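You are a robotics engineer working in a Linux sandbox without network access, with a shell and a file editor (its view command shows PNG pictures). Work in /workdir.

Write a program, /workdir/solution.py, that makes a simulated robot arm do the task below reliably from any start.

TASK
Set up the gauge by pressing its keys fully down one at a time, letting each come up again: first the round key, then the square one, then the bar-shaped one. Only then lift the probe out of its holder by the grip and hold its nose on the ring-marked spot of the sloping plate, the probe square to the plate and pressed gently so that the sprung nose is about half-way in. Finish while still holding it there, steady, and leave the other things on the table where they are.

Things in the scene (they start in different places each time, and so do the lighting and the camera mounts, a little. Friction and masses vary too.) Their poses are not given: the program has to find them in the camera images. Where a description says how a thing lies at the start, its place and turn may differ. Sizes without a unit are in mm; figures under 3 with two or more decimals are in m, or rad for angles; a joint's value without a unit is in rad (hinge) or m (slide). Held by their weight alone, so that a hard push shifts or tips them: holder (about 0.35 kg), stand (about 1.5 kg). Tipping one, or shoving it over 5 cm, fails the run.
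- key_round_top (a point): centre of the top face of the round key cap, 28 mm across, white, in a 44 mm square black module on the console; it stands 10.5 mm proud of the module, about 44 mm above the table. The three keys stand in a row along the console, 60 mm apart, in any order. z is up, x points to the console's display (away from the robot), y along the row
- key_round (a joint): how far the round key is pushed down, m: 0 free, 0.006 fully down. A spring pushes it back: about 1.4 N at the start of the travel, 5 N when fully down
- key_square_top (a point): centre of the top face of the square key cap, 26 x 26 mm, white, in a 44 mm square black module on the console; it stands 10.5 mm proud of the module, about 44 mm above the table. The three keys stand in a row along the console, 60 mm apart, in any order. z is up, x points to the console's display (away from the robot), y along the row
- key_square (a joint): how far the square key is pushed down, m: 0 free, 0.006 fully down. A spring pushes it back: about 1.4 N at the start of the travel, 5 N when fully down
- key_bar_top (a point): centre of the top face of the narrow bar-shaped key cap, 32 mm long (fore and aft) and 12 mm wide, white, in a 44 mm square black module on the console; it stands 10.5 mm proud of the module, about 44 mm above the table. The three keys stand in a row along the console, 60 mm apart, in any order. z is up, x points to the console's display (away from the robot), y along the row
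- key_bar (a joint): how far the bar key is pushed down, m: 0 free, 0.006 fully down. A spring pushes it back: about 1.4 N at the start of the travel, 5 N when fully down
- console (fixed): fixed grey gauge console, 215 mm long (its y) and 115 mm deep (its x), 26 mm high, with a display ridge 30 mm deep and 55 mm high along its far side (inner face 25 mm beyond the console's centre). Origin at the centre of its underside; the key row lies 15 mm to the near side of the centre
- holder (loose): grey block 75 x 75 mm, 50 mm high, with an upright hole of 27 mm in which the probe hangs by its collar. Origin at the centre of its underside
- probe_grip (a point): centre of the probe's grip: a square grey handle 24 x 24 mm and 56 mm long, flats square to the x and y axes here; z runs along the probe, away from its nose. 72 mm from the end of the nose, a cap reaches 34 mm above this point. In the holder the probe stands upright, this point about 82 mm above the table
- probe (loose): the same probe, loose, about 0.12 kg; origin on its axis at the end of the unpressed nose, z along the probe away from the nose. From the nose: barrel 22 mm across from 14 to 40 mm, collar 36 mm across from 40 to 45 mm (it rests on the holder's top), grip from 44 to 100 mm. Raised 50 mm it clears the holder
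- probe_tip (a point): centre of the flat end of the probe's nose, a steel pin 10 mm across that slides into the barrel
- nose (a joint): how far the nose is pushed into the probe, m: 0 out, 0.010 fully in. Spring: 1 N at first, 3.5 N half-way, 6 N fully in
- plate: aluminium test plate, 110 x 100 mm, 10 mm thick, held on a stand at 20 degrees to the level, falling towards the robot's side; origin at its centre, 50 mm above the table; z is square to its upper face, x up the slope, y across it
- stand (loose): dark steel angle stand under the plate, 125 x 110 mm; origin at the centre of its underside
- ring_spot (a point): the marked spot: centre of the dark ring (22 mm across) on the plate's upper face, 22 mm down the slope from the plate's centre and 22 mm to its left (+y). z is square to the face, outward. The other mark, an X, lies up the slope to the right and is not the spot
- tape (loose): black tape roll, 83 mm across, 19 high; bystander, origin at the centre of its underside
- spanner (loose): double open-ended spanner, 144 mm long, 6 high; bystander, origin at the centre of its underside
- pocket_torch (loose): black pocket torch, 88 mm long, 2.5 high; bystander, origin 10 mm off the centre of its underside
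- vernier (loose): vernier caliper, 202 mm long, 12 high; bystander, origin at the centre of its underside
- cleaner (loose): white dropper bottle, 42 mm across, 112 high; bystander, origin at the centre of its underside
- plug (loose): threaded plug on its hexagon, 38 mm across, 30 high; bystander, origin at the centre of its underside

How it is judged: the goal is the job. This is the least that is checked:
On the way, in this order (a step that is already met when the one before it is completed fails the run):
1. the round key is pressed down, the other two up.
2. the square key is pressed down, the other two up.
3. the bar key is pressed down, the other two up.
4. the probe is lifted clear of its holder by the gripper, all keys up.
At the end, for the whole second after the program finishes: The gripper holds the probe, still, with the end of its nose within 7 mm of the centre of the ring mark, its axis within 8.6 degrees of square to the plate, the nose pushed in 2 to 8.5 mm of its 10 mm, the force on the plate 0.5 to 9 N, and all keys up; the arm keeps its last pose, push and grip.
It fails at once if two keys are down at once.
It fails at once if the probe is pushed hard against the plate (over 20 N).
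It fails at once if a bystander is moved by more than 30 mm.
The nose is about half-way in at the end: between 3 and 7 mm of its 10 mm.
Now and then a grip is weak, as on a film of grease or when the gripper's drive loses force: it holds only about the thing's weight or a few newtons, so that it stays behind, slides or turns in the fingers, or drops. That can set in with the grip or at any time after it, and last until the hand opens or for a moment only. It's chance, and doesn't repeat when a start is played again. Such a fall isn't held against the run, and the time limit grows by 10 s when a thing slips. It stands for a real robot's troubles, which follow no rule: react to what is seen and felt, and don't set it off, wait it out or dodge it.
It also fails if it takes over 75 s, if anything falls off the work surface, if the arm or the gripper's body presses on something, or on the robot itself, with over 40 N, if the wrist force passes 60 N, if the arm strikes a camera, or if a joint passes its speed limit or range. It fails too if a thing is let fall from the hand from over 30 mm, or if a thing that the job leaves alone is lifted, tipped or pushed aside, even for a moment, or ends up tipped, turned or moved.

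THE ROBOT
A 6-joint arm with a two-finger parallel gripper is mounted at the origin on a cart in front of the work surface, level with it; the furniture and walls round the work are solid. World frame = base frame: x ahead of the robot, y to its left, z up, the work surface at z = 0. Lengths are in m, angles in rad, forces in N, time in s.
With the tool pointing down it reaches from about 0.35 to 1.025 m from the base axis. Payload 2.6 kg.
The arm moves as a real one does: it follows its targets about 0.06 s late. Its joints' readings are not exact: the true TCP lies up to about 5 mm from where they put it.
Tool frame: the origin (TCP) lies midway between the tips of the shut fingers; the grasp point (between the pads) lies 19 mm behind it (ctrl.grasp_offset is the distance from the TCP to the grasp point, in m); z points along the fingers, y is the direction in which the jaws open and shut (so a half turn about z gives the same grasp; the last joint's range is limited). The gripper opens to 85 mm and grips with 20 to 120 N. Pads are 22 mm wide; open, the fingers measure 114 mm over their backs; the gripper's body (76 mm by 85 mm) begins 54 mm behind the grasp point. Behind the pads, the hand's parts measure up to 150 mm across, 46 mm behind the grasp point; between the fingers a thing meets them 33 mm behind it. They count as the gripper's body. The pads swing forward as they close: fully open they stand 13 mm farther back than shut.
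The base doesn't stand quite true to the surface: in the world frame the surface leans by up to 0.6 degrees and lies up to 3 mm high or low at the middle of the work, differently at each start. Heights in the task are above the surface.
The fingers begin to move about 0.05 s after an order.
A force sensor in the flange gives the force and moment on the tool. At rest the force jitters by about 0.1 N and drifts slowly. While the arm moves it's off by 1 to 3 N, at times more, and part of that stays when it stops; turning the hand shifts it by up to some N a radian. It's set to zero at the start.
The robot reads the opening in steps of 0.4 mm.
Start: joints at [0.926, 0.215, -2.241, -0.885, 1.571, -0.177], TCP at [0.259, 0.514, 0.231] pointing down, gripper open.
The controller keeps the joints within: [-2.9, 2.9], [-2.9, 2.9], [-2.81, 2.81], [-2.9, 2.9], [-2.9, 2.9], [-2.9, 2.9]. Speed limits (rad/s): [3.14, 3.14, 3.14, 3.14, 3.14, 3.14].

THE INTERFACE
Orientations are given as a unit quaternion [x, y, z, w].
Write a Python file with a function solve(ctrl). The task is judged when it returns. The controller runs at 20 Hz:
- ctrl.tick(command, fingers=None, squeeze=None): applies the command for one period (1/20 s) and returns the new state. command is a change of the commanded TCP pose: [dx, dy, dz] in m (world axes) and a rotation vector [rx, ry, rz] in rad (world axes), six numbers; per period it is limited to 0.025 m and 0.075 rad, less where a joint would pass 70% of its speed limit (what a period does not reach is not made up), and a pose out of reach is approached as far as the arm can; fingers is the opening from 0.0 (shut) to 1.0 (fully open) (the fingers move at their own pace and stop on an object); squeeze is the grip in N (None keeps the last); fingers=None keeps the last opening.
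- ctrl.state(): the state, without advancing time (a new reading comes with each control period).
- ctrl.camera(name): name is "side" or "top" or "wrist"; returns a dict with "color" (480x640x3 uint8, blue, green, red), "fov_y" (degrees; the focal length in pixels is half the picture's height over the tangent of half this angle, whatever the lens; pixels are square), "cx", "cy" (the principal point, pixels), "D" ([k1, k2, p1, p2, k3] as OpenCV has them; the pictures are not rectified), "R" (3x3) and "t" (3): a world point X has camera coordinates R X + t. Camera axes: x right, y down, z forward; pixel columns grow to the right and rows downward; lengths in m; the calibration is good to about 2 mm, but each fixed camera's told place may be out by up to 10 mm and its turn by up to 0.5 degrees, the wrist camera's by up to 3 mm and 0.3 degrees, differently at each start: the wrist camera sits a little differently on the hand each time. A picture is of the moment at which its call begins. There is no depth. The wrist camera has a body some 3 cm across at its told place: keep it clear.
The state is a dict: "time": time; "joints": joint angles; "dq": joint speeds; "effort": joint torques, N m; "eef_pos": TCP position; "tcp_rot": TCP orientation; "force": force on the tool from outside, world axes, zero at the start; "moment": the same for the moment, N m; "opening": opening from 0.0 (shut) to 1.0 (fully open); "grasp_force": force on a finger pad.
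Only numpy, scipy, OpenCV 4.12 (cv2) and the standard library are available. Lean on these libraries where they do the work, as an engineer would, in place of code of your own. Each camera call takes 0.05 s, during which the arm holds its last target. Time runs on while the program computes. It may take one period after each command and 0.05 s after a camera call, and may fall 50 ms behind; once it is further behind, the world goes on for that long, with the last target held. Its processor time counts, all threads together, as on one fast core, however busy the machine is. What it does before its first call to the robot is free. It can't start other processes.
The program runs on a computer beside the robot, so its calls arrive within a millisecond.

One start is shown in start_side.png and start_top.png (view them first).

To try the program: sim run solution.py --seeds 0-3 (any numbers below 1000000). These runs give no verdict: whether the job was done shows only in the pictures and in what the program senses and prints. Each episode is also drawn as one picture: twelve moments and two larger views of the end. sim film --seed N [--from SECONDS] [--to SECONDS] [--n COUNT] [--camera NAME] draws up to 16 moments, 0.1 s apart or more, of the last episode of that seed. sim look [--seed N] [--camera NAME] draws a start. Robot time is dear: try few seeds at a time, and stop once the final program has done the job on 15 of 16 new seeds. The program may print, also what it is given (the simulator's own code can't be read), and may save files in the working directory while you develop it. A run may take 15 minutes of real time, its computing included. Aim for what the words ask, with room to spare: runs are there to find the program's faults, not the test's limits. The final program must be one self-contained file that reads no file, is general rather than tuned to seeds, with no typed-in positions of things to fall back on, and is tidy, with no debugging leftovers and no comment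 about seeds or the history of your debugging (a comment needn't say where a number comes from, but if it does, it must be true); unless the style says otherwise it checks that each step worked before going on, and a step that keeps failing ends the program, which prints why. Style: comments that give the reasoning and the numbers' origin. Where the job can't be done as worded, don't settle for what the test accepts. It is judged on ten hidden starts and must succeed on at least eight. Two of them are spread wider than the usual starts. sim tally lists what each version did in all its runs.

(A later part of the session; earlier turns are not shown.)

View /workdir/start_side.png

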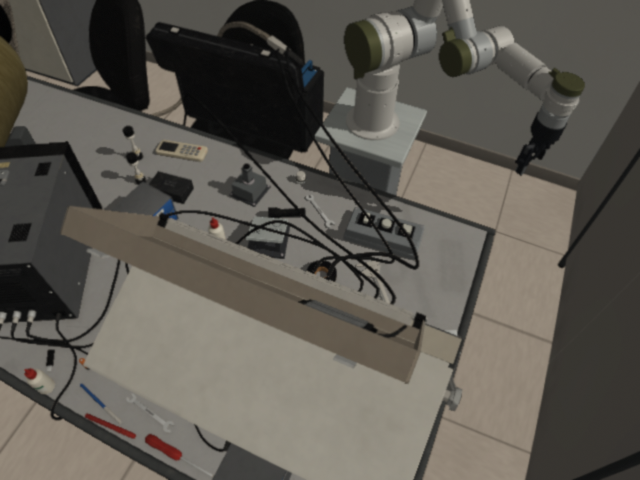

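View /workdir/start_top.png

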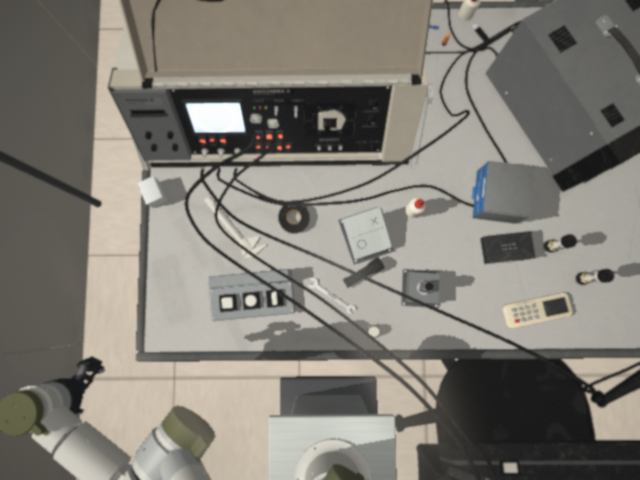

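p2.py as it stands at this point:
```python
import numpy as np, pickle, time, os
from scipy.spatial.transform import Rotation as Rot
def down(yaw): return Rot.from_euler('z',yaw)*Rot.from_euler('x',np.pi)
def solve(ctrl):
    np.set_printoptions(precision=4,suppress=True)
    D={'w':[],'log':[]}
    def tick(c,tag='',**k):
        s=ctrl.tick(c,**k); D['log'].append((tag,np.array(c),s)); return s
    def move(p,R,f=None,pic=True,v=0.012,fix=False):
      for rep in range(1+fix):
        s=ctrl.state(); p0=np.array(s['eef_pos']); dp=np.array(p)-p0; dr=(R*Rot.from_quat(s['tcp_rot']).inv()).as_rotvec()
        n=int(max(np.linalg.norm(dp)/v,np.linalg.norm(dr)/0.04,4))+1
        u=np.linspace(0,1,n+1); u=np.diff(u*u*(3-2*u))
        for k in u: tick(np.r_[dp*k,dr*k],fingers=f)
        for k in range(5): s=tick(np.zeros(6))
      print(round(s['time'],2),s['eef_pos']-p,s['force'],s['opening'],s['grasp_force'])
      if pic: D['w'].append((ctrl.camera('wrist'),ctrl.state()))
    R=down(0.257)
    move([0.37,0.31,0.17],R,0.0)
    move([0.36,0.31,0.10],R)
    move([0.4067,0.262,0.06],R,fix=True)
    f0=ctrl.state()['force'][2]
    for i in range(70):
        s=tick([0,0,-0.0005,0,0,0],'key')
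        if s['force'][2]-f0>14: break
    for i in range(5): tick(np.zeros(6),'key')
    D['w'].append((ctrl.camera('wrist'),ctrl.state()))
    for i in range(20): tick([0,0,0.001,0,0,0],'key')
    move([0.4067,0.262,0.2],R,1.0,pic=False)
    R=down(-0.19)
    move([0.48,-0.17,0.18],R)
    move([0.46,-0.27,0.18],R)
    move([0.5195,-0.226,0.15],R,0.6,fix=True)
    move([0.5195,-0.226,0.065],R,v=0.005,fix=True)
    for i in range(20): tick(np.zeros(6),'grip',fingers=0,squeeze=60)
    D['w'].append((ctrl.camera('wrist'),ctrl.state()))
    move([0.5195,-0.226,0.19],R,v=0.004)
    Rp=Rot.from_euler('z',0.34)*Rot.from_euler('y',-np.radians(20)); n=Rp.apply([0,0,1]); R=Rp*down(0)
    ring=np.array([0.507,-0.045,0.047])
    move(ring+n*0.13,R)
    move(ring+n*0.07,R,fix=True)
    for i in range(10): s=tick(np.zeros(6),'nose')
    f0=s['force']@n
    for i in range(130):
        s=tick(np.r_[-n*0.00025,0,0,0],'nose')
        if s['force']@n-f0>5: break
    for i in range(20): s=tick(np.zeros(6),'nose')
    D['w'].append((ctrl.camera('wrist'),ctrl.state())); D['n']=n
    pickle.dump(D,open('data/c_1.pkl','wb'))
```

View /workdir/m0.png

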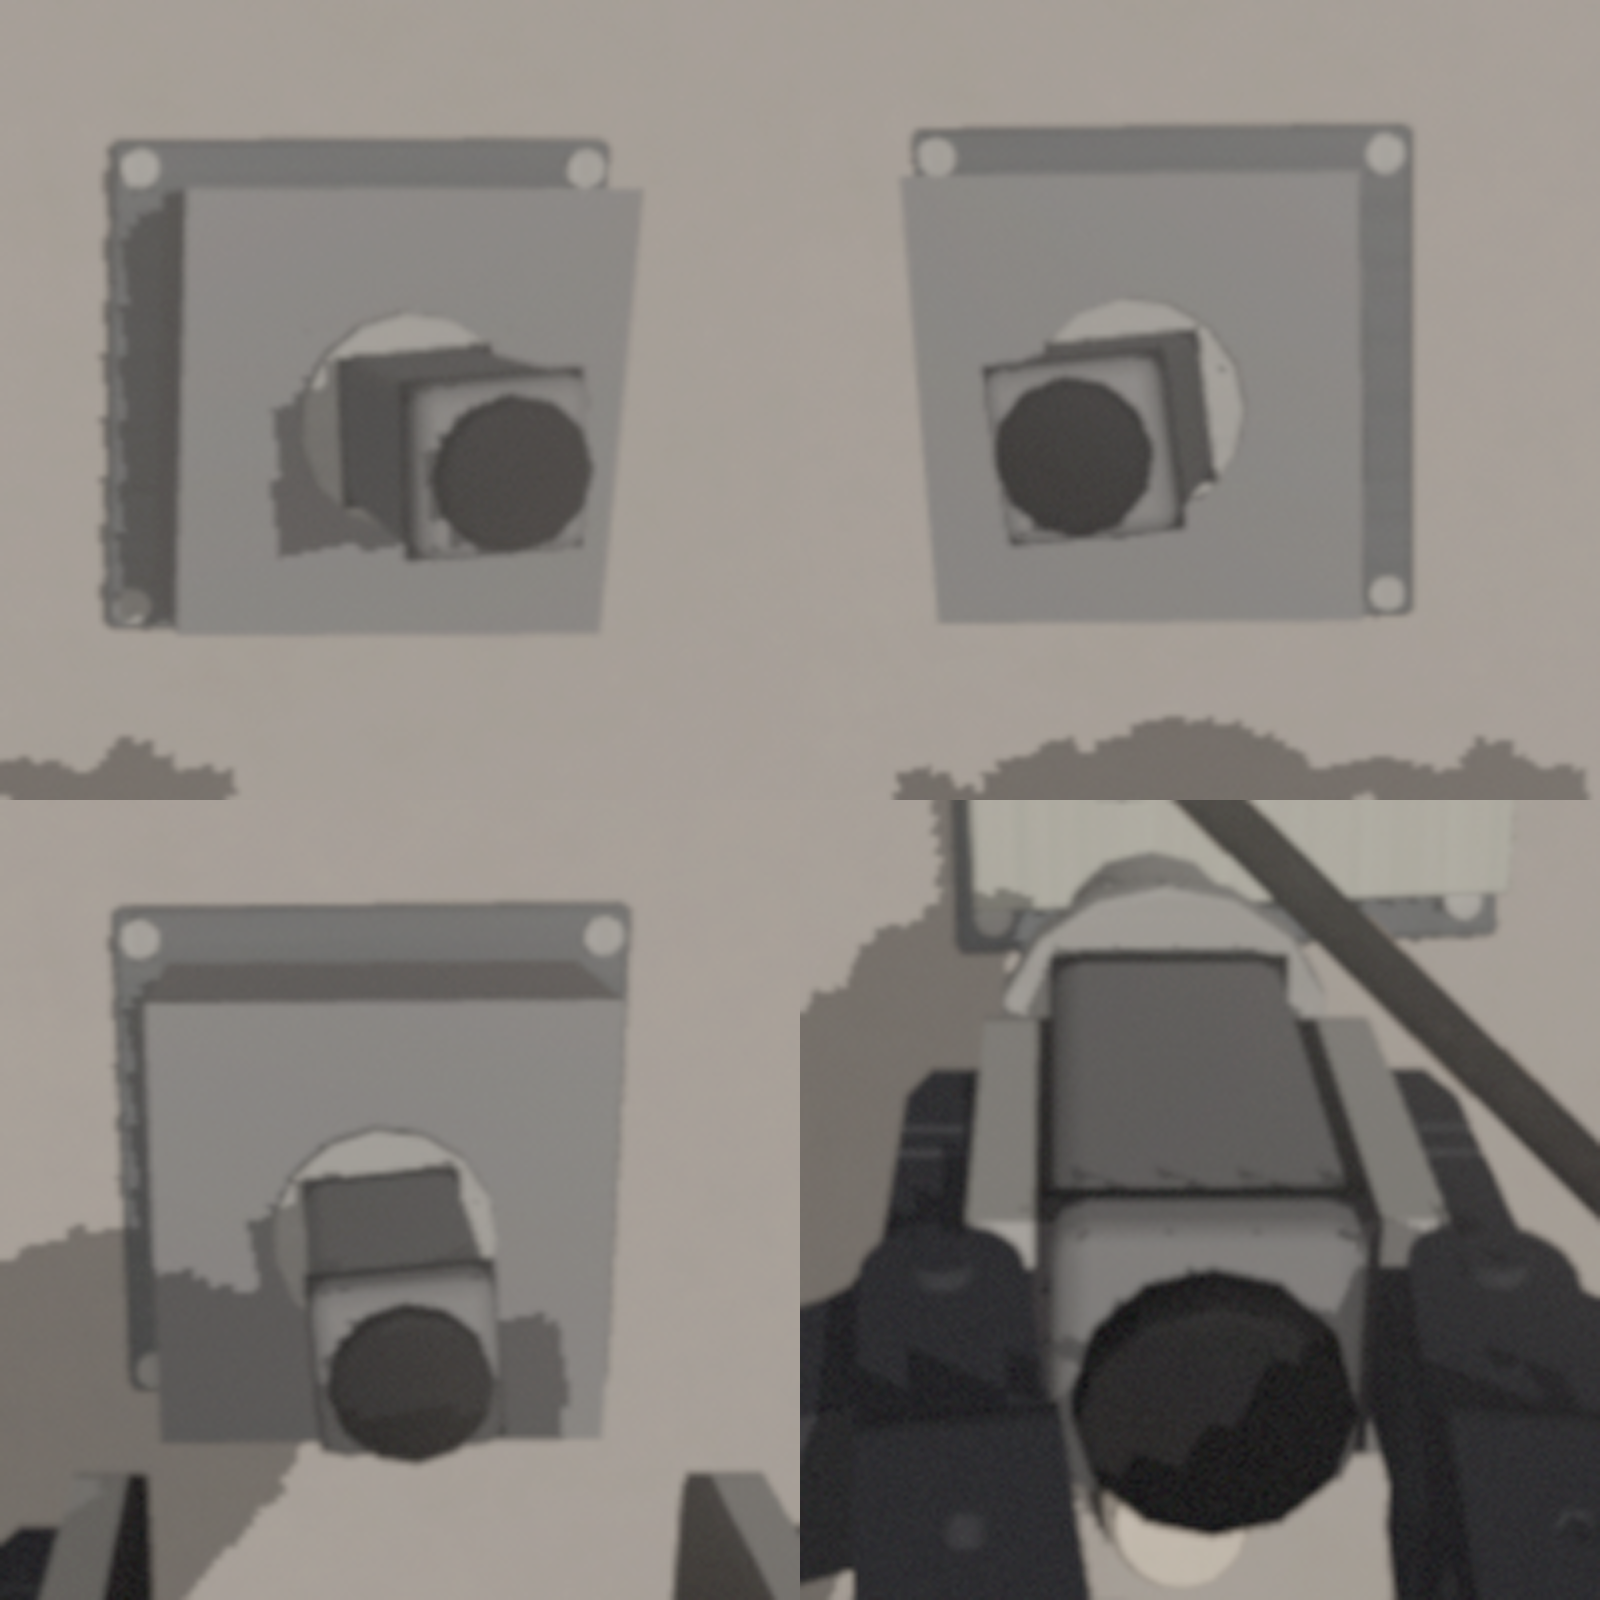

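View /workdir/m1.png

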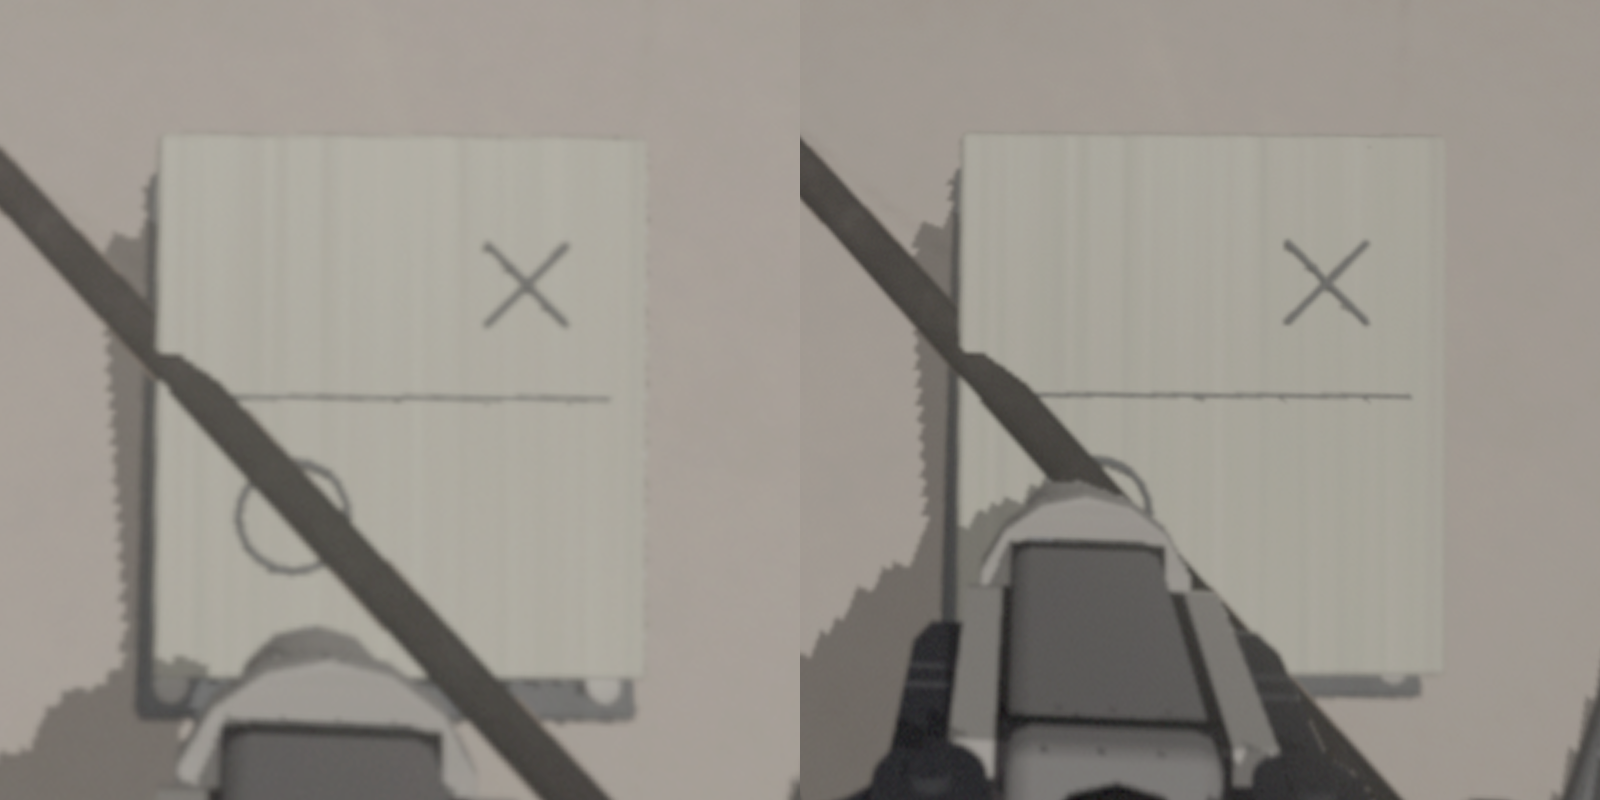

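```bash
cd /workdir; cat > vis.py <<'E'
from collections import namedtuple

import cv2
import numpy as np
from scipy.optimize import least_squares, linear_sum_assignment
from scipy.spatial.transform import Rotation

cv2.setNumThreads(1)

MM = 0.001
X, Y, Z = np.eye(3)


class Failure(Exception):
    """A step that kept failing; the message says which."""


class Pose(namedtuple("Pose", "p R")):
    """Rigid transform with position p and rotation matrix R; `a @ b` chains two of them."""

    def __matmul__(self, other):
        return Pose(self.at(other.p), self.R @ other.R)

    def at(self, points):
        return np.asarray(points) @ self.R.T + self.p

    def inverse(self):
        return Pose(-self.R.T @ self.p, self.R.T)

    @property
    def yaw(self):
        return np.arctan2(self.R[1, 0], self.R[0, 0])


def turn(axis, angle):
    return cv2.Rodrigues(axis * float(angle))[0]


def upright(x, y, z, yaw):
    return Pose(np.array([x, y, z]), turn(Z, yaw))


# ---------------------------------------------------------------- edge models
# A model is a table of sample points on a thing's edges, one per row:
# position (m), tangent, facing, kind. A point is in sight if the camera lies on the side that
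# `facing` points to; this stands in for a full test of what hides what.
POINT, TANGENT, FACING, KIND = slice(0, 3), slice(3, 6), slice(6, 9), 9
ANY, BRIGHT, DARK, LINE = 0, 1, -1, 2  # a step either way, bright or dark inside, a thin dark line
SPACING = 3 * MM


def edge(points, tangents, kind, out=0.0, up=1.0):
    """Rows for an anticlockwise outline; facing = out * (outward normal) + up * z."""
    facing = out * np.cross(tangents, Z) + up * Z
    return np.c_[points, tangents, facing, np.full(len(points), kind)]


def segment(a, b, kind, **facing):
    a, b = np.array(a) * MM, np.array(b) * MM
    length = np.linalg.norm(b - a)
    count = max(2, round(length / SPACING))
    along = (np.arange(count)[:, None] + 0.5) / count
    return edge(a + along * (b - a), np.tile((b - a) / length, (count, 1)), kind, **facing)


def rectangle(centre, size_x, size_y, kind, **facing):
    corners = centre + np.array([[1, -1, 0], [1, 1, 0], [-1, 1, 0], [-1, -1, 0]]) * [size_x / 2, size_y / 2, 0]
    return np.vstack([segment(corners[i - 1], corners[i], kind, **facing) for i in range(4)])


def circle(centre, diameter, kind, **facing):
    angles = np.linspace(0, 2 * np.pi, round(np.pi * diameter * MM / SPACING * 1.5), endpoint=False)
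    radial = np.c_[np.cos(angles), np.sin(angles), 0 * angles]
    return edge((centre + radial * diameter / 2) * MM, np.cross(Z, radial), kind, **facing)


def placed(model, pose):
    return np.c_[pose.at(model[:, POINT]), model[:, TANGENT] @ pose.R.T, model[:, FACING] @ pose.R.T, model[:, KIND]]


# The outline of an upright prism is its top rim on the far side and its foot on the near side.
FAR, NEAR = dict(out=-1, up=0), dict(out=1, up=0)

# Sizes are in mm and from the task, unless marked as measured in wrist pictures.
# Console: the origin is on the table under the middle key.
KEY_TOP, MODULE_TOP, KEY_SLOTS = 44, 33.5, (-60, 0, 60)
CONSOLE = np.vstack([rectangle((0, y, MODULE_TOP), 44, 44, DARK, **FAR) for y in KEY_SLOTS]
                    + [rectangle((0, y, 26), 44, 44, DARK, **NEAR) for y in KEY_SLOTS]
                    + [rectangle((55, 0, 55), 30, 215, ANY),
                       segment((-42.5, 107.5, 26), (-42.5, -107.5, 26), ANY)])
KEY_CAPS = {  # in the order in which they are to be pressed
    name: np.vstack([outline((0, 0, KEY_TOP), *size, BRIGHT, **FAR), outline((0, 0, MODULE_TOP), *size, BRIGHT, **NEAR)])
    for name, outline, size in (("round", circle, (28,)), ("square", rectangle, (26, 26)), ("bar", rectangle, (32, 12)))}

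# Plate: the origin is on the table under the plate's centre; FACE is its upper face.
# The X and the scribed line are measured; they locate the ring when a cable hides it.
SLOPE = turn(Y, -np.radians(20))
FACE = Pose(50 * MM * Z + SLOPE @ (5 * MM * Z), SLOPE)
RING = FACE @ Pose(np.array([-22, 22, 0]) * MM, np.eye(3))
PLATE = placed(np.vstack([rectangle((0, 0, 0), 110, 100, ANY), circle((-22, 22, 0), 22, LINE),
                          segment((17, -33, 0), (33, -17, 0), LINE), segment((17, -17, 0), (33, -33, 0), LINE),
                          segment((2, -42, 0), (2, 42, 0), LINE)]), FACE)

# Holder: the foot flange (measured) shows only where the block does not hide it.
HOLDER = np.vstack([rectangle((0, 0, 50), 75, 75, ANY), rectangle((0, 0, 5), 91, 91, ANY, out=45, up=8)])

# Probe: the origin is at the end of the nose. The cap's diameter is measured.
PROBE_SEAT = 10 * MM  # height of the nose above the table while the probe hangs in the holder
PROBE_ROUND = np.vstack([circle((0, 0, 106), 20, DARK, **FAR), circle((0, 0, 100), 20, DARK, **NEAR),
                         circle((0, 0, 45), 36, ANY, out=55, up=3)])
PROBE = np.vstack([PROBE_ROUND, rectangle((0, 0, 100), 24, 24, ANY), rectangle((0, 0, 45), 24, 24, BRIGHT * -1, **NEAR)])
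LOADED_HOLDER = np.vstack([HOLDER, placed(PROBE_ROUND, upright(0, 0, PROBE_SEAT, 0))])


# --------------------------------------------------------------------- vision
FINGER_ROW = 295  # the fingers fill the wrist picture below this row (measured)
EDGE_STEP = 0.02  # least slope of log brightness, per pixel, that counts as an edge


class View:
    """A rectified wrist picture in log brightness, in which an edge is as strong in shadow as in light."""

    def __init__(self, shot, hand, last_row=FINGER_ROW):
        colour = shot["color"]
        focal = colour.shape[0] / 2 / np.tan(np.radians(shot["fov_y"]) / 2)
        self.K = np.array([[focal, 0, shot["cx"]], [0, focal, shot["cy"]], [0, 0, 1]])
        grey = cv2.undistort(cv2.cvtColor(colour, cv2.COLOR_BGR2GRAY), self.K, np.asarray(shot["D"]))
        self.image = cv2.GaussianBlur(np.log(grey.astype(np.float32) + 20), (0, 0), 0.7)  # +20 calms dark noise
        self.R = np.asarray(shot["R"])
        self.eye = -self.R.T @ shot["t"]
        self.hand = hand
        self.last_row = last_row

    def project(self, points, shift=np.zeros(3)):
        """Pixels of world points, with the camera moved by `shift` in the tool frame."""
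        rays = (points - self.eye - self.hand.R @ shift) @ (self.K @ self.R).T
        return rays[:, :2] / rays[:, 2:]

    def match(self, model, reach, shift=np.zeros(3)):
        """Look across each model edge that is in sight for the picture's edge, up to `reach` pixels off.

        Returns the rows in sight, their pixels and normals, and the edge's offset (nan where there is none).
        """
        pixels = self.project(model[:, POINT], shift)
        facing = np.einsum("ij,ij->i", self.eye - model[:, POINT], model[:, FACING]) > 0
        inside = np.all((pixels > 8) & (pixels < [self.image.shape[1] - 8, self.last_row]), axis=1)
        rows = np.flatnonzero(facing & inside)
        pixels = pixels[rows]
        if not len(rows):
            return rows, pixels, pixels, np.zeros(0)
        along = self.project(model[rows, POINT] + MM * model[rows, TANGENT], shift) - pixels
        along /= np.linalg.norm(along, axis=1, keepdims=True)
        inward = np.c_[along[:, 1], -along[:, 0]]
        steps = np.arange(-reach - 3, reach + 4)
        grid = pixels[:, None] + steps[:, None] * inward[:, None]
        profile = np.mean([cv2.remap(self.image, np.float32(grid + k * along[:, None]), None, cv2.INTER_LINEAR,
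                                     borderMode=cv2.BORDER_REPLICATE) for k in (-1.5, 0, 1.5)], axis=0)
        slope = (profile[:, 3:-1] - profile[:, 1:-3]) / 2
        dip = (profile[:, 4:] + profile[:, :-4]) / 2 - profile[:, 2:-2]
        kind = model[rows, KIND, None]
        response = np.select([kind == LINE, kind == ANY], [dip, np.abs(slope)], kind * slope)
        before, here, after = response[:, :-2], response[:, 1:-1], response[:, 2:]
        peak = (here >= before) & (here > after) & (here > EDGE_STEP)
        # Strength saturates, so that a black cable does not outbid a faint edge in the right place.
        merit = peak * np.minimum(here, 4 * EDGE_STEP) * np.exp(-0.5 * (steps[3:-3] / reach) ** 2)
        best = np.arange(len(rows)), merit.argmax(axis=1)
        subpixel = 0.5 * (before - after)[best] / np.minimum((before - 2 * here + after)[best], -1e-9)
        return rows, pixels, inward, np.where(peak[best], steps[3:-3][best[1]] + subpixel, np.nan)


def support(model, views, shift=np.zeros(3), tolerance=1.2):
    """Share of the placed model's points in sight that lie on an edge of the pictures."""
    offsets = np.concatenate([view.match(model, 2, shift)[3] for view in views])
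    return np.sum(np.abs(offsets) < tolerance) / max(len(offsets), len(model) / 4)


def fit(model, views, pose_of, start, spread, shift_of=lambda q: np.zeros(3), reaches=(7, 4, 2)):
    """Adjust the parameters q from `start` until the model at pose_of(q) lies on the pictures' edges.

    `spread` is how far each parameter may be expected to lie from its start. Returns q and its support.
    """
    start, spread = np.array(start, float), np.array(spread, float)
    q = start
    for reach in reaches:
        pairs = []
        for view in views:
            rows, pixels, inward, offsets = view.match(placed(model, pose_of(q)), reach, shift_of(q))
            found = np.isfinite(offsets)
            target = np.einsum("ij,ij->i", pixels, inward) + offsets
            pairs.append((view, model[rows[found], POINT], inward[found], target[found]))

        def residuals(q):
            pose, shift = pose_of(q), shift_of(q)
            misses = [np.einsum("ij,ij->i", view.project(pose.at(points), shift), inward) - target
                      for view, points, inward, target in pairs]
            return np.concatenate(misses + [(q - start) / spread])

        q = least_squares(residuals, q, x_scale=spread, loss="cauchy", f_scale=reach / 4, max_nfev=8).x
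    return q, support(placed(model, pose_of(q)), views, shift_of(q))


def fit_upright(model, views, pose, shift=np.zeros(3), **options):
    q, score = fit(model, views, lambda q: upright(*q), [*pose.p, pose.yaw], [5 * MM] * 3 + [0.1],
                   lambda q: shift, **options)
    return upright(*q), score


class Survey:
    """Finds things anywhere on the table in pictures taken from several places.

    The pictures are laid onto level planes and their edge strength is averaged. Edges at a plane's height
    coincide there, while hanging cables and the arm's moving shadow smear out.
    """

    CORNER, CELL, SIZE = np.array([0.24, -0.60]), 2 * MM, (310, 600)  # the free table within the arm's reach
    MARGIN = 65  # cells; covers the largest model
    LAYER = 8 * MM
    DIRECTIONS = 8

    def __init__(self, views):
        self.views = views
        self.layers = {}

    def layer(self, index):
        """Edge strength from 0 to 1 for each edge direction, on the plane at height index * LAYER."""
        if index not in self.layers:
            total = np.zeros((self.DIRECTIONS, *self.SIZE), np.float32)
            seen = np.zeros(self.SIZE, np.float32)
            for view in self.views:
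                origin = np.r_[self.CORNER, index * self.LAYER] - view.eye
                warp = view.K @ view.R @ np.c_[self.CELL * Y, self.CELL * X, origin]
                plane = cv2.warpPerspective(view.image[:view.last_row, 4:], np.array([[1, 0, -4], [0, 1, 0], [0, 0, 1]]) @ warp,
                                            self.SIZE[::-1], flags=cv2.INTER_LINEAR | cv2.WARP_INVERSE_MAP, borderValue=np.nan)
                gx, gy = (cv2.Sobel(plane, cv2.CV_32F, *order, scale=1 / 8) for order in ((0, 1), (1, 0)))
                valid = np.isfinite(gx + gy)
                left, top, width, height = cv2.boundingRect(valid.astype(np.uint8))
                box = np.s_[top:top + height, left:left + width]
                if not width:
                    continue
                seen += valid
                gx, gy = np.nan_to_num(gx[box]), np.nan_to_num(gy[box])
                for k in range(self.DIRECTIONS):
                    c, s = np.float32([np.cos(k * np.pi / self.DIRECTIONS), np.sin(k * np.pi / self.DIRECTIONS)])
                    across = np.abs(c * gy - s * gx) - 1.5 * np.abs(c * gx + s * gy)
                    total[k][box] += cv2.dilate(np.clip(across / (1.5 * EDGE_STEP), 0, 1), np.ones((3, 3)))
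            self.layers[index] = np.pad(total / np.maximum(seen, 1), ((0, 0), (self.MARGIN,) * 2, (self.MARGIN,) * 2))
        return self.layers[index]

    def candidates(self, model, yaws, count):
        """The best-matching poses at `count` separate places."""
        model = model[model[:, FACING][:, 2] >= 0][::2]
        best, best_yaw = np.zeros((2, *self.SIZE), np.float32)
        for yaw in yaws:
            score = np.zeros(self.SIZE, np.float32)
            for row in placed(model, upright(0, 0, 0, yaw)):
                i, j = np.round(row[:2] / self.CELL).astype(int) + self.MARGIN
                direction = round(np.arctan2(row[4], row[3]) / np.pi * self.DIRECTIONS) % self.DIRECTIONS
                score += self.layer(round(row[2] / self.LAYER))[direction, i:i + self.SIZE[0], j:j + self.SIZE[1]]
            best_yaw[score > best] = yaw
            best = np.maximum(best, score)
        for _ in range(count):
            i, j = np.unravel_index(best.argmax(), best.shape)
            yield upright(*(self.CORNER + self.CELL * np.array([i, j])), 0, best_yaw[i, j])
            cv2.circle(best, (int(j), int(i)), 10, 0, -1)

    def find(self, model, yaw_limit, count=4):
        yaws = np.radians(np.arange(-yaw_limit, yaw_limit + 1, 4))
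        return sorted((fit_upright(model, self.views, pose, reaches=(4, 2)) for pose in self.candidates(model, yaws, count)),
                      key=lambda found: -found[1])
E
cat > t1.py <<'E'
from vis import *
import pickle,time
np.set_printoptions(precision=4,suppress=True,linewidth=150)
def mk(c,s,**k): 
    v=View(c,Pose(s['eef_pos'],Rotation.from_quat(s['tcp_rot']).as_matrix()),**k); v.col=cv2.undistort(c['color'],v.K,c['D']); return v
def draw(v,models,shift=np.zeros(3),sc=2):
    im=cv2.resize((255*(v.col/255.)**.7).astype('u1'),None,fx=sc,fy=sc,interpolation=cv2.INTER_CUBIC)
    for m in models:
        r,p,n,o=v.match(m,2,shift)
        for pp,oo in zip(p,o): cv2.circle(im,tuple(np.round(((pp+.5)*sc-.5)*8).astype(int)),10,(0,255,0) if abs(oo)<1.2 else (0,0,255),-1,cv2.LINE_AA,3)
    return im
if __name__=='__main__':
  for k in (0,1):
    D=pickle.load(open(f'data/s_{k}.pkl','rb'));V=[mk(*w) for w in D['w']]
    S=Survey(V)
    for n,m,l in (('con',CONSOLE,60),('pl',PLATE,60),('ho',LOADED_HOLDER,44)):
        t=time.process_time();r=S.find(m,l);print(n,round(time.process_time()-t,2),[(p.p,round(p.yaw,2),round(s,2)) for p,s in r])
  D=pickle.load(open(f'data/c_1.pkl','rb'));V=[mk(*w) for w in D['w']]
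  con,s=fit_upright(CONSOLE,V[:2],S.find(CONSOLE,60)[0][0]);print(con.p,s)
  ho,s=fit_upright(LOADED_HOLDER,V[4:7],S.find(LOADED_HOLDER,44)[0][0]);print(ho.p,s)
  pr,s=fit_upright(PROBE,V[4:7],ho@upright(0,0,.01,0));print(pr.p,s,pr.yaw-ho.yaw)
  pl,s=fit_upright(PLATE,V[9:13],S.find(PLATE,60)[0][0]);print(pl.p,s)
  print([[round(support(placed(m,con@upright(0,y*MM,0,0)),V[:2]),2) for m in KEY_CAPS.values()] for y in KEY_SLOTS])
  a=draw(V[1],[placed(CONSOLE,con)]+[placed(KEY_CAPS[n],con@upright(0,y*MM,0,0)) for n,y in zip(('round','bar','square'),KEY_SLOTS)])[:700]
  b=draw(V[4],[placed(HOLDER,ho),placed(PROBE,pr),placed(PLATE,pl)])[:700]
  cv2.imwrite('m0.png',np.vstack([a,b]))
E
python3 t1.py
```

View /workdir/m0.png

```text
con 1.41 [(array([ 0.5058,  0.1728, -0.0016]), np.float64(-0.3), np.float64(0.56)), (array([ 0.4996,  0.1524, -0.0025]), np.float64(-0.3), np.float64(0.48)), (array([ 0.4881,  0.1155, -0.0024]), np.float64(-0.3), np.float64(0.44)), (array([ 0.5237,  0.2312, -0.0023]), np.float64(-0.3), np.float64(0.44))]
pl 0.9 [(array([ 0.6385, -0.1016, -0.0022]), np.float64(0.14), np.float64(0.62)), (array([0.5356, 0.1938, 0.0007]), np.float64(-0.57), np.float64(0.21)), (array([0.5246, 0.124 , 0.0012]), np.float64(-0.46), np.float64(0.21)), (array([ 0.5765, -0.4472,  0.0056]), np.float64(0.06), np.float64(0.17))]
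ho 0.86 [(array([ 0.5056,  0.165 , -0.0004]), np.float64(-0.25), np.float64(0.27)), (array([ 0.5126,  0.1024, -0.0002]), np.float64(-0.22), np.float64(0.25)), (array([ 0.5287,  0.24  , -0.002 ]), np.float64(-0.39), np.float64(0.24)), (array([ 0.5191,  0.198 , -0.0022]), np.float64(-0.38), np.float64(0.21))]
con 1.11 [(array([ 0.581 , -0.4683,  0.0116]), np.float64(0.09), np.float64(0.18)), (array([ 0.5784, -0.4527,  0.0058]), np.float64(0.09), np.float64(0.18)), (array([ 0.5748, -0.4344, -0.0016]), np.float64(0.09), np.float64(0.16)), (array([ 0.5707, -0.4048,  0.0122]), np.float64(0.08), np.float64(0.14))]
pl 0.7 [(array([ 0.5375, -0.0584, -0.0006]), np.float64(0.37), np.float64(0.57)), (array([ 0.5448, -0.0777,  0.0006]), np.float64(0.36), np.float64(0.34)), (array([ 0.5794, -0.4576, -0.0144]), np.float64(0.03), np.float64(0.18)), (array([ 0.5799, -0.4295, -0.0073]), np.float64(-0.02), np.float64(0.13))]
ho 0.63 [(array([ 0.516 , -0.2255, -0.0021]), np.float64(-0.18), np.float64(0.59)), (array([ 0.5628, -0.4409, -0.0317]), np.float64(0.09), np.float64(0.41)), (array([ 0.5312, -0.2281, -0.0021]), np.float64(-0.19), np.float64(0.28)), (array([ 0.5721, -0.4533, -0.0002]), np.float64(0.09), np.float64(0.21))]
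[ 0.581  -0.4683  0.0116] 0.0
[ 0.5175 -0.226  -0.0025] 0.6418152350081038
[ 0.5174 -0.2261  0.0066] 0.6223776223776224 0.0718500116190205
[ 0.5355 -0.0588 -0.0052] 0.6048064085447263
[[np.float64(0.0), np.float64(0.0), np.float64(0.0)], [np.float64(0.0), np.float64(0.0), np.float64(0.0)], [np.float64(0.0), np.float64(0.0), np.float64(0.0)]]
```

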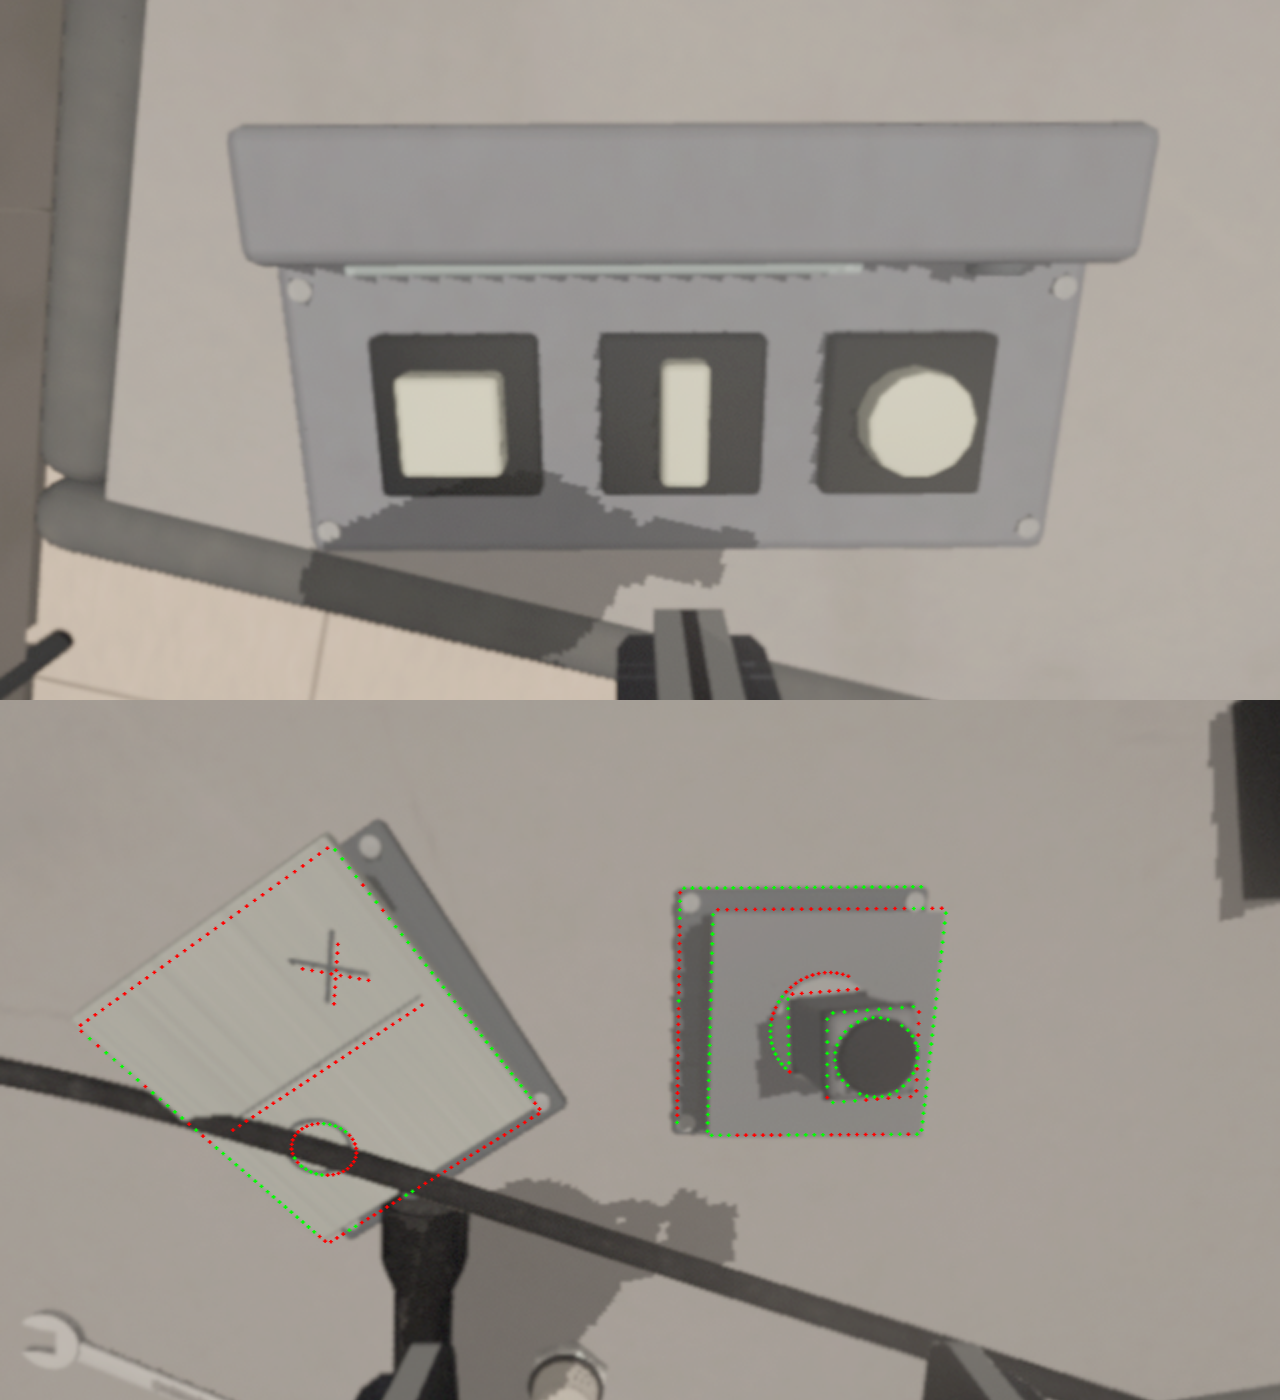

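```bash
cd /workdir; cat > act.py <<'E'


# ------------------------------------------------------------------------ arm
DOWN = turn(X, np.pi)  # tool pointing down, with the camera on the side away from the robot
STILL = np.zeros(6)


def hand_over(pose, x, y, z):
    """The hand pointing along -z of `pose`, at (x, y, z) mm in its frame."""
    return pose @ Pose(np.array([x, y, z]) * MM, DOWN)


class Arm:
    def __init__(self, ctrl):
        self.ctrl = ctrl
        self.state = ctrl.state()

    @property
    def pose(self):
        return Pose(np.array(self.state["eef_pos"]), Rotation.from_quat(self.state["tcp_rot"]).as_matrix())

    @property
    def gap(self):
        return self.state["opening"] * 85 * MM

    def tick(self, command=STILL, **grip):
        self.state = self.ctrl.tick(command, **grip)

    def rest(self, ticks):
        """Hold still and return the mean force."""
        forces = []
        for _ in range(ticks):
            self.tick()
            forces.append(self.state["force"])
        return np.mean(forces, axis=0)

    def set_gap(self, gap, squeeze=None, wait=0):
        self.tick(fingers=gap / (85 * MM), squeeze=squeeze)
        for _ in range(wait):
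            self.tick()

    def error(self, goal):
        here = self.pose
        return np.r_[goal.p - here.p, Rotation.from_matrix(goal.R @ here.R.T).as_rotvec()]

    def move(self, goal, speed=0.3, settle=4, exact=False):
        """Straight move with a smooth start and stop, at a mean `speed` in m/s."""
        error = self.error(goal)
        distance, angle = np.linalg.norm(error[:3]), np.linalg.norm(error[3:])
        # The peak is 1.5 times the mean, which stays below the controller's limits per period.
        seconds = max(distance / speed, angle / min(0.9, 4 * speed), 1.2 * np.sqrt(distance), 0.15)
        u = np.linspace(0, 1, int(np.ceil(seconds * 20)) + 1)
        for share in np.diff(u * u * (3 - 2 * u)):
            self.tick(share * error)
        self.rest(settle)
        if exact:  # a long move ends 1 to 3 mm off (measured)
            self.move(goal, speed, settle)

    def creep(self, line, step):
        """One period's advance along the z axis of the pose `line`, steering back onto that line."""
        axis = line.R[:, 2]
        command = 0.15 * self.error(line)
        command[:3] += (step - command[:3] @ axis) * axis
        self.tick(command)

    def look(self, **options):
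        view = View(self.ctrl.camera("wrist"), self.pose, **options)
        return view

    def look_from(self, poses):
        views = []
        for pose in poses:
            self.move(pose)
            views.append(self.look())
        return views


# ------------------------------------------------------------------------ job
class Job:
    def __init__(self, ctrl):
        self.arm = Arm(ctrl)
        self.shift = np.zeros(3)

    def say(self, text):
        print(f"{self.arm.state['time']:5.1f} s  {text}")

    def run(self):
        self.survey()
        self.press_keys()
        self.locate_holder()
        self.locate_plate()
        self.take_probe()
        self.measure()

    def survey(self):
        stops = [(0.42, 0.33), (0.57, 0.14), (0.61, -0.08), (0.57, -0.30), (0.42, -0.33), (0.41, -0.11), (0.41, 0.11), (0.50, 0.30)]
        views = self.arm.look_from(hand_over(upright(x, y, 0, 0), 0, 0, 340) for x, y in stops)
        survey = Survey(views)
        found = [survey.find(m, l) for m, l in ((CONSOLE, 60), (PLATE, 60), (LOADED_HOLDER, 44))]
        for f in found:
            self.say(str([(p.p.round(4), round(p.yaw, 2), round(s, 2)) for p, s in f[:3]]))
        self.console, self.plate, self.holder = [f[0][0] for f in found]

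    def press_keys(self):
        arm = self.arm
        arm.set_gap(0, squeeze=40)
        views = arm.look_from(hand_over(self.console, x, y, z) for x, y, z in ((-30, 50, 150), (-40, -50, 140), (-30, 0, 100)))
        self.console, score = fit_upright(CONSOLE, views, self.console)
        slots = [self.console @ upright(0, y * MM, 0, 0) for y in KEY_SLOTS]
        table = np.array([[support(placed(cap, slot), views) for slot in slots] for cap in KEY_CAPS.values()])
        self.say(f"console {self.console.p} {score:.2f} {table.round(2).tolist()}")
        for name, index in zip(KEY_CAPS, linear_sum_assignment(table, maximize=True)[1]):
            self.press_key(name, slots[index])
        arm.move(hand_over(slots[index], 0, 0, 180), settle=1)

    def press_key(self, name, slot):
        arm = self.arm
        above = hand_over(slot, 0, 0, KEY_TOP + 20)
        arm.move(above)
        for _ in range(8):
            arm.creep(above, 1.5 * MM)
        free = arm.rest(4)[2]
        trace = []
        while True:
            force = arm.state["force"][2] - free
            depth = slot.p[2] + KEY_TOP * MM - arm.pose.p[2]
            trace.append((depth, force))
            if force > 8 or depth > 14 * MM:
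                break
            arm.creep(above, (0.3 if force > 3.5 else 0.7) * MM)
        held = arm.rest(4)[2] - free
        self.say(f"{name} depth {depth/MM:.1f} held {held:.1f} touch {[round(d/MM,1) for d, f in trace if f>1.2][:2]}")
        arm.move(above, speed=0.1, settle=2)

    def locate_holder(self):
        arm = self.arm
        arm.set_gap(85 * MM)
        radial = np.arctan2(self.holder.p[1], self.holder.p[0])
        views = arm.look_from(hand_over(upright(*self.holder.p, radial + yaw), -25, 0, 175) for yaw in (1.1, 0, -1.1))
        q, score = fit(LOADED_HOLDER, views, lambda q: upright(*q[:4]), [*self.holder.p, self.holder.yaw, 0, 0],
                       [5 * MM] * 3 + [0.1] + [3 * MM] * 2, lambda q: np.r_[q[4:], 0], reaches=(12, 7, 4, 2))
        self.holder, self.shift = upright(*q[:4]), np.r_[q[4:], 0]
        starts = [self.holder @ upright(0, 0, PROBE_SEAT, yaw) for yaw in np.radians(np.arange(-45, 45, 5))]
        start = max(starts, key=lambda pose: support(placed(PROBE, pose), views, self.shift))
        self.probe, s2 = fit_upright(PROBE, views, start, self.shift, reaches=(4, 2))
        self.say(f"holder {q.round(4)} {score:.2f} probe {self.probe.p.round(4)} {self.probe.yaw:.2f} {s2:.2f}")

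    def locate_plate(self):
        arm = self.arm
        ring = self.plate @ RING
        views = arm.look_from(hand_over(ring, x, y, 130) for x, y in ((0, -70), (-10, 40), (-30, -10)))
        self.plate, score = fit_upright(PLATE, views, self.plate, self.shift)
        self.say(f"plate {self.plate.p.round(4)} {self.plate.yaw:.3f} {score:.2f}")

    def take_probe(self):
        arm = self.arm
        yaw = self.plate.yaw + (self.probe.yaw - self.plate.yaw + np.pi / 4) % (np.pi / 2) - np.pi / 4
        probe = upright(*self.probe.p, yaw)
        arm.set_gap(55 * MM)
        arm.move(hand_over(probe, 0, 0, 135))
        arm.look()
        arm.move(hand_over(probe, 0, 0, 55), speed=0.1, exact=True)
        arm.set_gap(0, squeeze=60, wait=8)
        self.held = arm.pose.inverse() @ probe
        arm.look()
        arm.move(hand_over(probe, 0, 0, 55 + 55), speed=0.06)
        arm.look()
        arm.move(hand_over(probe, 0, 0, 55 + 115), speed=0.15, settle=1)
        self.say(f"held {self.held.p.round(4)} gap {arm.gap/MM:.1f}")

    def measure(self):
        arm = self.arm
        ring = self.plate @ RING
        def at(h):
            return ring @ upright(0, 0, h * MM, 0) @ self.held.inverse()
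        arm.move(at(80), speed=0.2, settle=1)
        arm.look()
        arm.move(at(12), speed=0.1)
        arm.look()
        for _ in range(68):
            arm.creep(at(0), 0.25 * MM)
        arm.rest(10)
        arm.look()


def solve(ctrl):
    Job(ctrl).run()
E
cat > rec.py <<'E'

import pickle as _pk, os as _os, time as _t
_solve = solve
class _Rec:
    def __init__(s, c): s.c=c; s.log=[]; s.w=[]; s.grasp_offset=c.grasp_offset
    def state(s): return s.c.state()
    def tick(s, cmd, **k):
        st=s.c.tick(cmd, **k); s.log.append((np.array(cmd),k,st)); return st
    def camera(s, n):
        st=s.c.state(); c=s.c.camera(n); s.w.append((c,st)); return c
def solve(ctrl):
    r=_Rec(ctrl)
    try: _solve(r)
    finally:
        name='data/r_%d.pkl'%(_t.time()*10%1e7); _pk.dump({'w':r.w,'log':r.log},open(name,'wb')); print(name)
E
cat vis.py act.py rec.py > dev.py; sim run dev.py --seeds 0-2
```

```text
seed 0: ran (42.85 s, 2.2 s of it while the program computed)
  peaks (forces smoothed over 0.04 s; joint_speed as a share of its limit): {'wrist_N': 14.4, 'joint_speed': 0.49}
  printed:
      8.3 s  [(array([ 0.5046,  0.1708, -0.0019]), np.float64(-0.3), np.float64(0.54)), (array([ 0.5116,  0.1944, -0.0033]), np.float64(-0.3), np.float64(0.44)), (array([ 0.4984,  0.1503, -0.0027]), np.float64(-0.29), np.float64(0.42))]
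      8.3 s  [(array([ 0.6361, -0.1013, -0.0016]), np.float64(0.14), np.float64(0.52)), (array([ 0.5837, -0.46  , -0.0041]), np.float64(0.1), np.float64(0.31)), (array([ 0.5179,  0.1313, -0.0008]), np.float64(-0.58), np.float64(0.26))]
      8.3 s  [(array([ 0.3817, -0.3271, -0.0023]), np.float64(-0.38), np.float64(0.55)), (array([ 0.4892,  0.1179, -0.0009]), np.float64(-0.29), np.float64(0.31)), (array([ 0.506 ,  0.169 , -0.0027]), np.float64(-0.29), np.float64(0.31))]
     12.8 s  console [ 0.50631424  0.17033022 -0.00213188] 0.65 [[0.31, 0.45, 0.08], [0.47, 0.24, 0.12], [0.06, 0.07, 0.51]]
     15.1 s  round depth 3.2 held 11.4 touch [np.float64(-1.7), np.float64(-1.0)]
     17.7 s  square depth 3.4 held 11.2 touch [np.float64(-2.3), np.float64(-1.7)]
     20.4 s  bar depth 3.1 held 11.2 touch [np.float64(-2.5), np.float64(-1.8)]
     26.6 s  holder [ 3.833e-01 -3.297e-01  2.000e-04 -3.865e-01 -1.000e-04  9.000e-04] 0.66 probe [ 0.3832 -0.3299  0.0099] -0.37 0.61
     30.2 s  plate [ 0.6377 -0.103  -0.0045] 0.138 0.89
     35.0 s  held [ 0.0011 -0.0005  0.0551] gap 23.4
    data/r_2186694.pkl
seed 1: ran (41.51 s, 1.51 s of it while the program computed)
  peaks (forces smoothed over 0.04 s; joint_speed as a share of its limit): {'wrist_N': 16.64, 'joint_speed': 0.53}
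  printed:
      8.3 s  [(array([0.3917, 0.319 , 0.0014]), np.float64(0.26), np.float64(0.67)), (array([0.3765, 0.3767, 0.0017]), np.float64(0.26), np.float64(0.54)), (array([0.3856, 0.3423, 0.0014]), np.float64(0.26), np.float64(0.5))]
      8.3 s  [(array([ 0.5356, -0.0583, -0.0018]), np.float64(0.37), np.float64(0.48)), (array([ 0.4   ,  0.3676, -0.0065]), np.float64(0.32), np.float64(0.31)), (array([ 0.5814, -0.4584, -0.0091]), np.float64(0.15), np.float64(0.24))]
      8.3 s  [(array([ 0.5146, -0.2254, -0.0018]), np.float64(-0.17), np.float64(0.58)), (array([ 0.3743,  0.3751, -0.0134]), np.float64(0.26), np.float64(0.44)), (array([0.4085, 0.2583, 0.0033]), np.float64(0.26), np.float64(0.34))]
     12.3 s  console [ 0.39034825  0.31720171 -0.00392497] 0.73 [[0.58, 0.05, 0.39], [0.31, 0.02, 0.67], [0.09, 0.7, 0.01]]
     14.9 s  round depth 3.4 held 13.4 touch [np.float64(-2.7), np.float64(-2.0)]
     17.6 s  square depth 3.3 held 11.7 touch [np.float64(-2.3), np.float64(-1.6)]
     20.2 s  bar depth 3.4 held 14.1 touch [np.float64(-1.8), np.float64(-1.0)]
     26.2 s  holder [ 5.165e-01 -2.296e-01  5.000e-04 -1.857e-01 -8.000e-04  3.300e-03] 0.62 probe [ 0.5171 -0.2293  0.0092] -0.18 0.49
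     29.8 s  plate [ 0.5362 -0.0618 -0.0062] 0.362 0.76
     34.4 s  held [-0.0002 -0.0006  0.0566] gap 23.4
    data/r_2186709.pkl
seed 2: ran (41.33 s, 1.28 s of it while the program computed)
  peaks (forces smoothed over 0.04 s; joint_speed as a share of its limit): {'wrist_N': 15.42, 'joint_speed': 0.52}
  printed:
      8.3 s  [(array([ 0.4734,  0.2433, -0.0037]), np.float64(-0.26), np.float64(0.6)), (array([ 0.4786,  0.2649, -0.0064]), np.float64(-0.26), np.float64(0.45)), (array([ 0.466 ,  0.2168, -0.0064]), np.float64(-0.26), np.float64(0.44))]
      8.3 s  [(array([ 0.6507, -0.0777, -0.0046]), np.float64(-0.33), np.float64(0.55)), (array([ 0.5816, -0.4615, -0.0067]), np.float64(0.12), np.float64(0.29)), (array([4.947e-01, 1.944e-01, 4.000e-04]), np.float64(-0.42), np.float64(0.23))]
      8.3 s  [(array([ 0.4025, -0.3101, -0.0045]), np.float64(-0.14), np.float64(0.51)), (array([ 0.4596,  0.1859, -0.0021]), np.float64(-0.25), np.float64(0.37)), (array([ 0.4705,  0.2274, -0.0051]), np.float64(-0.29), np.float64(0.32))]
     11.9 s  console [ 0.47450156  0.24418621 -0.00579881] 0.63 [[0.08, 0.65, 0.39], [0.04, 0.29, 0.6], [0.62, 0.06, 0.02]]
     14.2 s  round depth 2.4 held 12.5 touch [np.float64(-3.1), np.float64(-2.4)]
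     16.7 s  square depth 2.1 held 9.7 touch [np.float64(-3.6), np.float64(-2.9)]
     19.4 s  bar depth 2.7 held 13.5 touch [np.float64(-3.2), np.float64(-2.6)]
     25.3 s  holder [ 0.4059 -0.312  -0.007  -0.1338  0.0011  0.0008] 0.60 probe [ 0.4061 -0.3126  0.0019] -0.21 0.72
     28.4 s  plate [ 0.6528 -0.0784 -0.0082] -0.330 0.81
     33.4 s  held [-0.0001 -0.0013  0.0555] gap 23.4
    data/r_2186682.pkl
seed 0 drawn, picture: /workdir/pics/film_7_0.png
seed 1 drawn, picture: /workdir/pics/film_7_1.png
seed 2 drawn, picture: /workdir/pics/film_7_2.png
3 run
```

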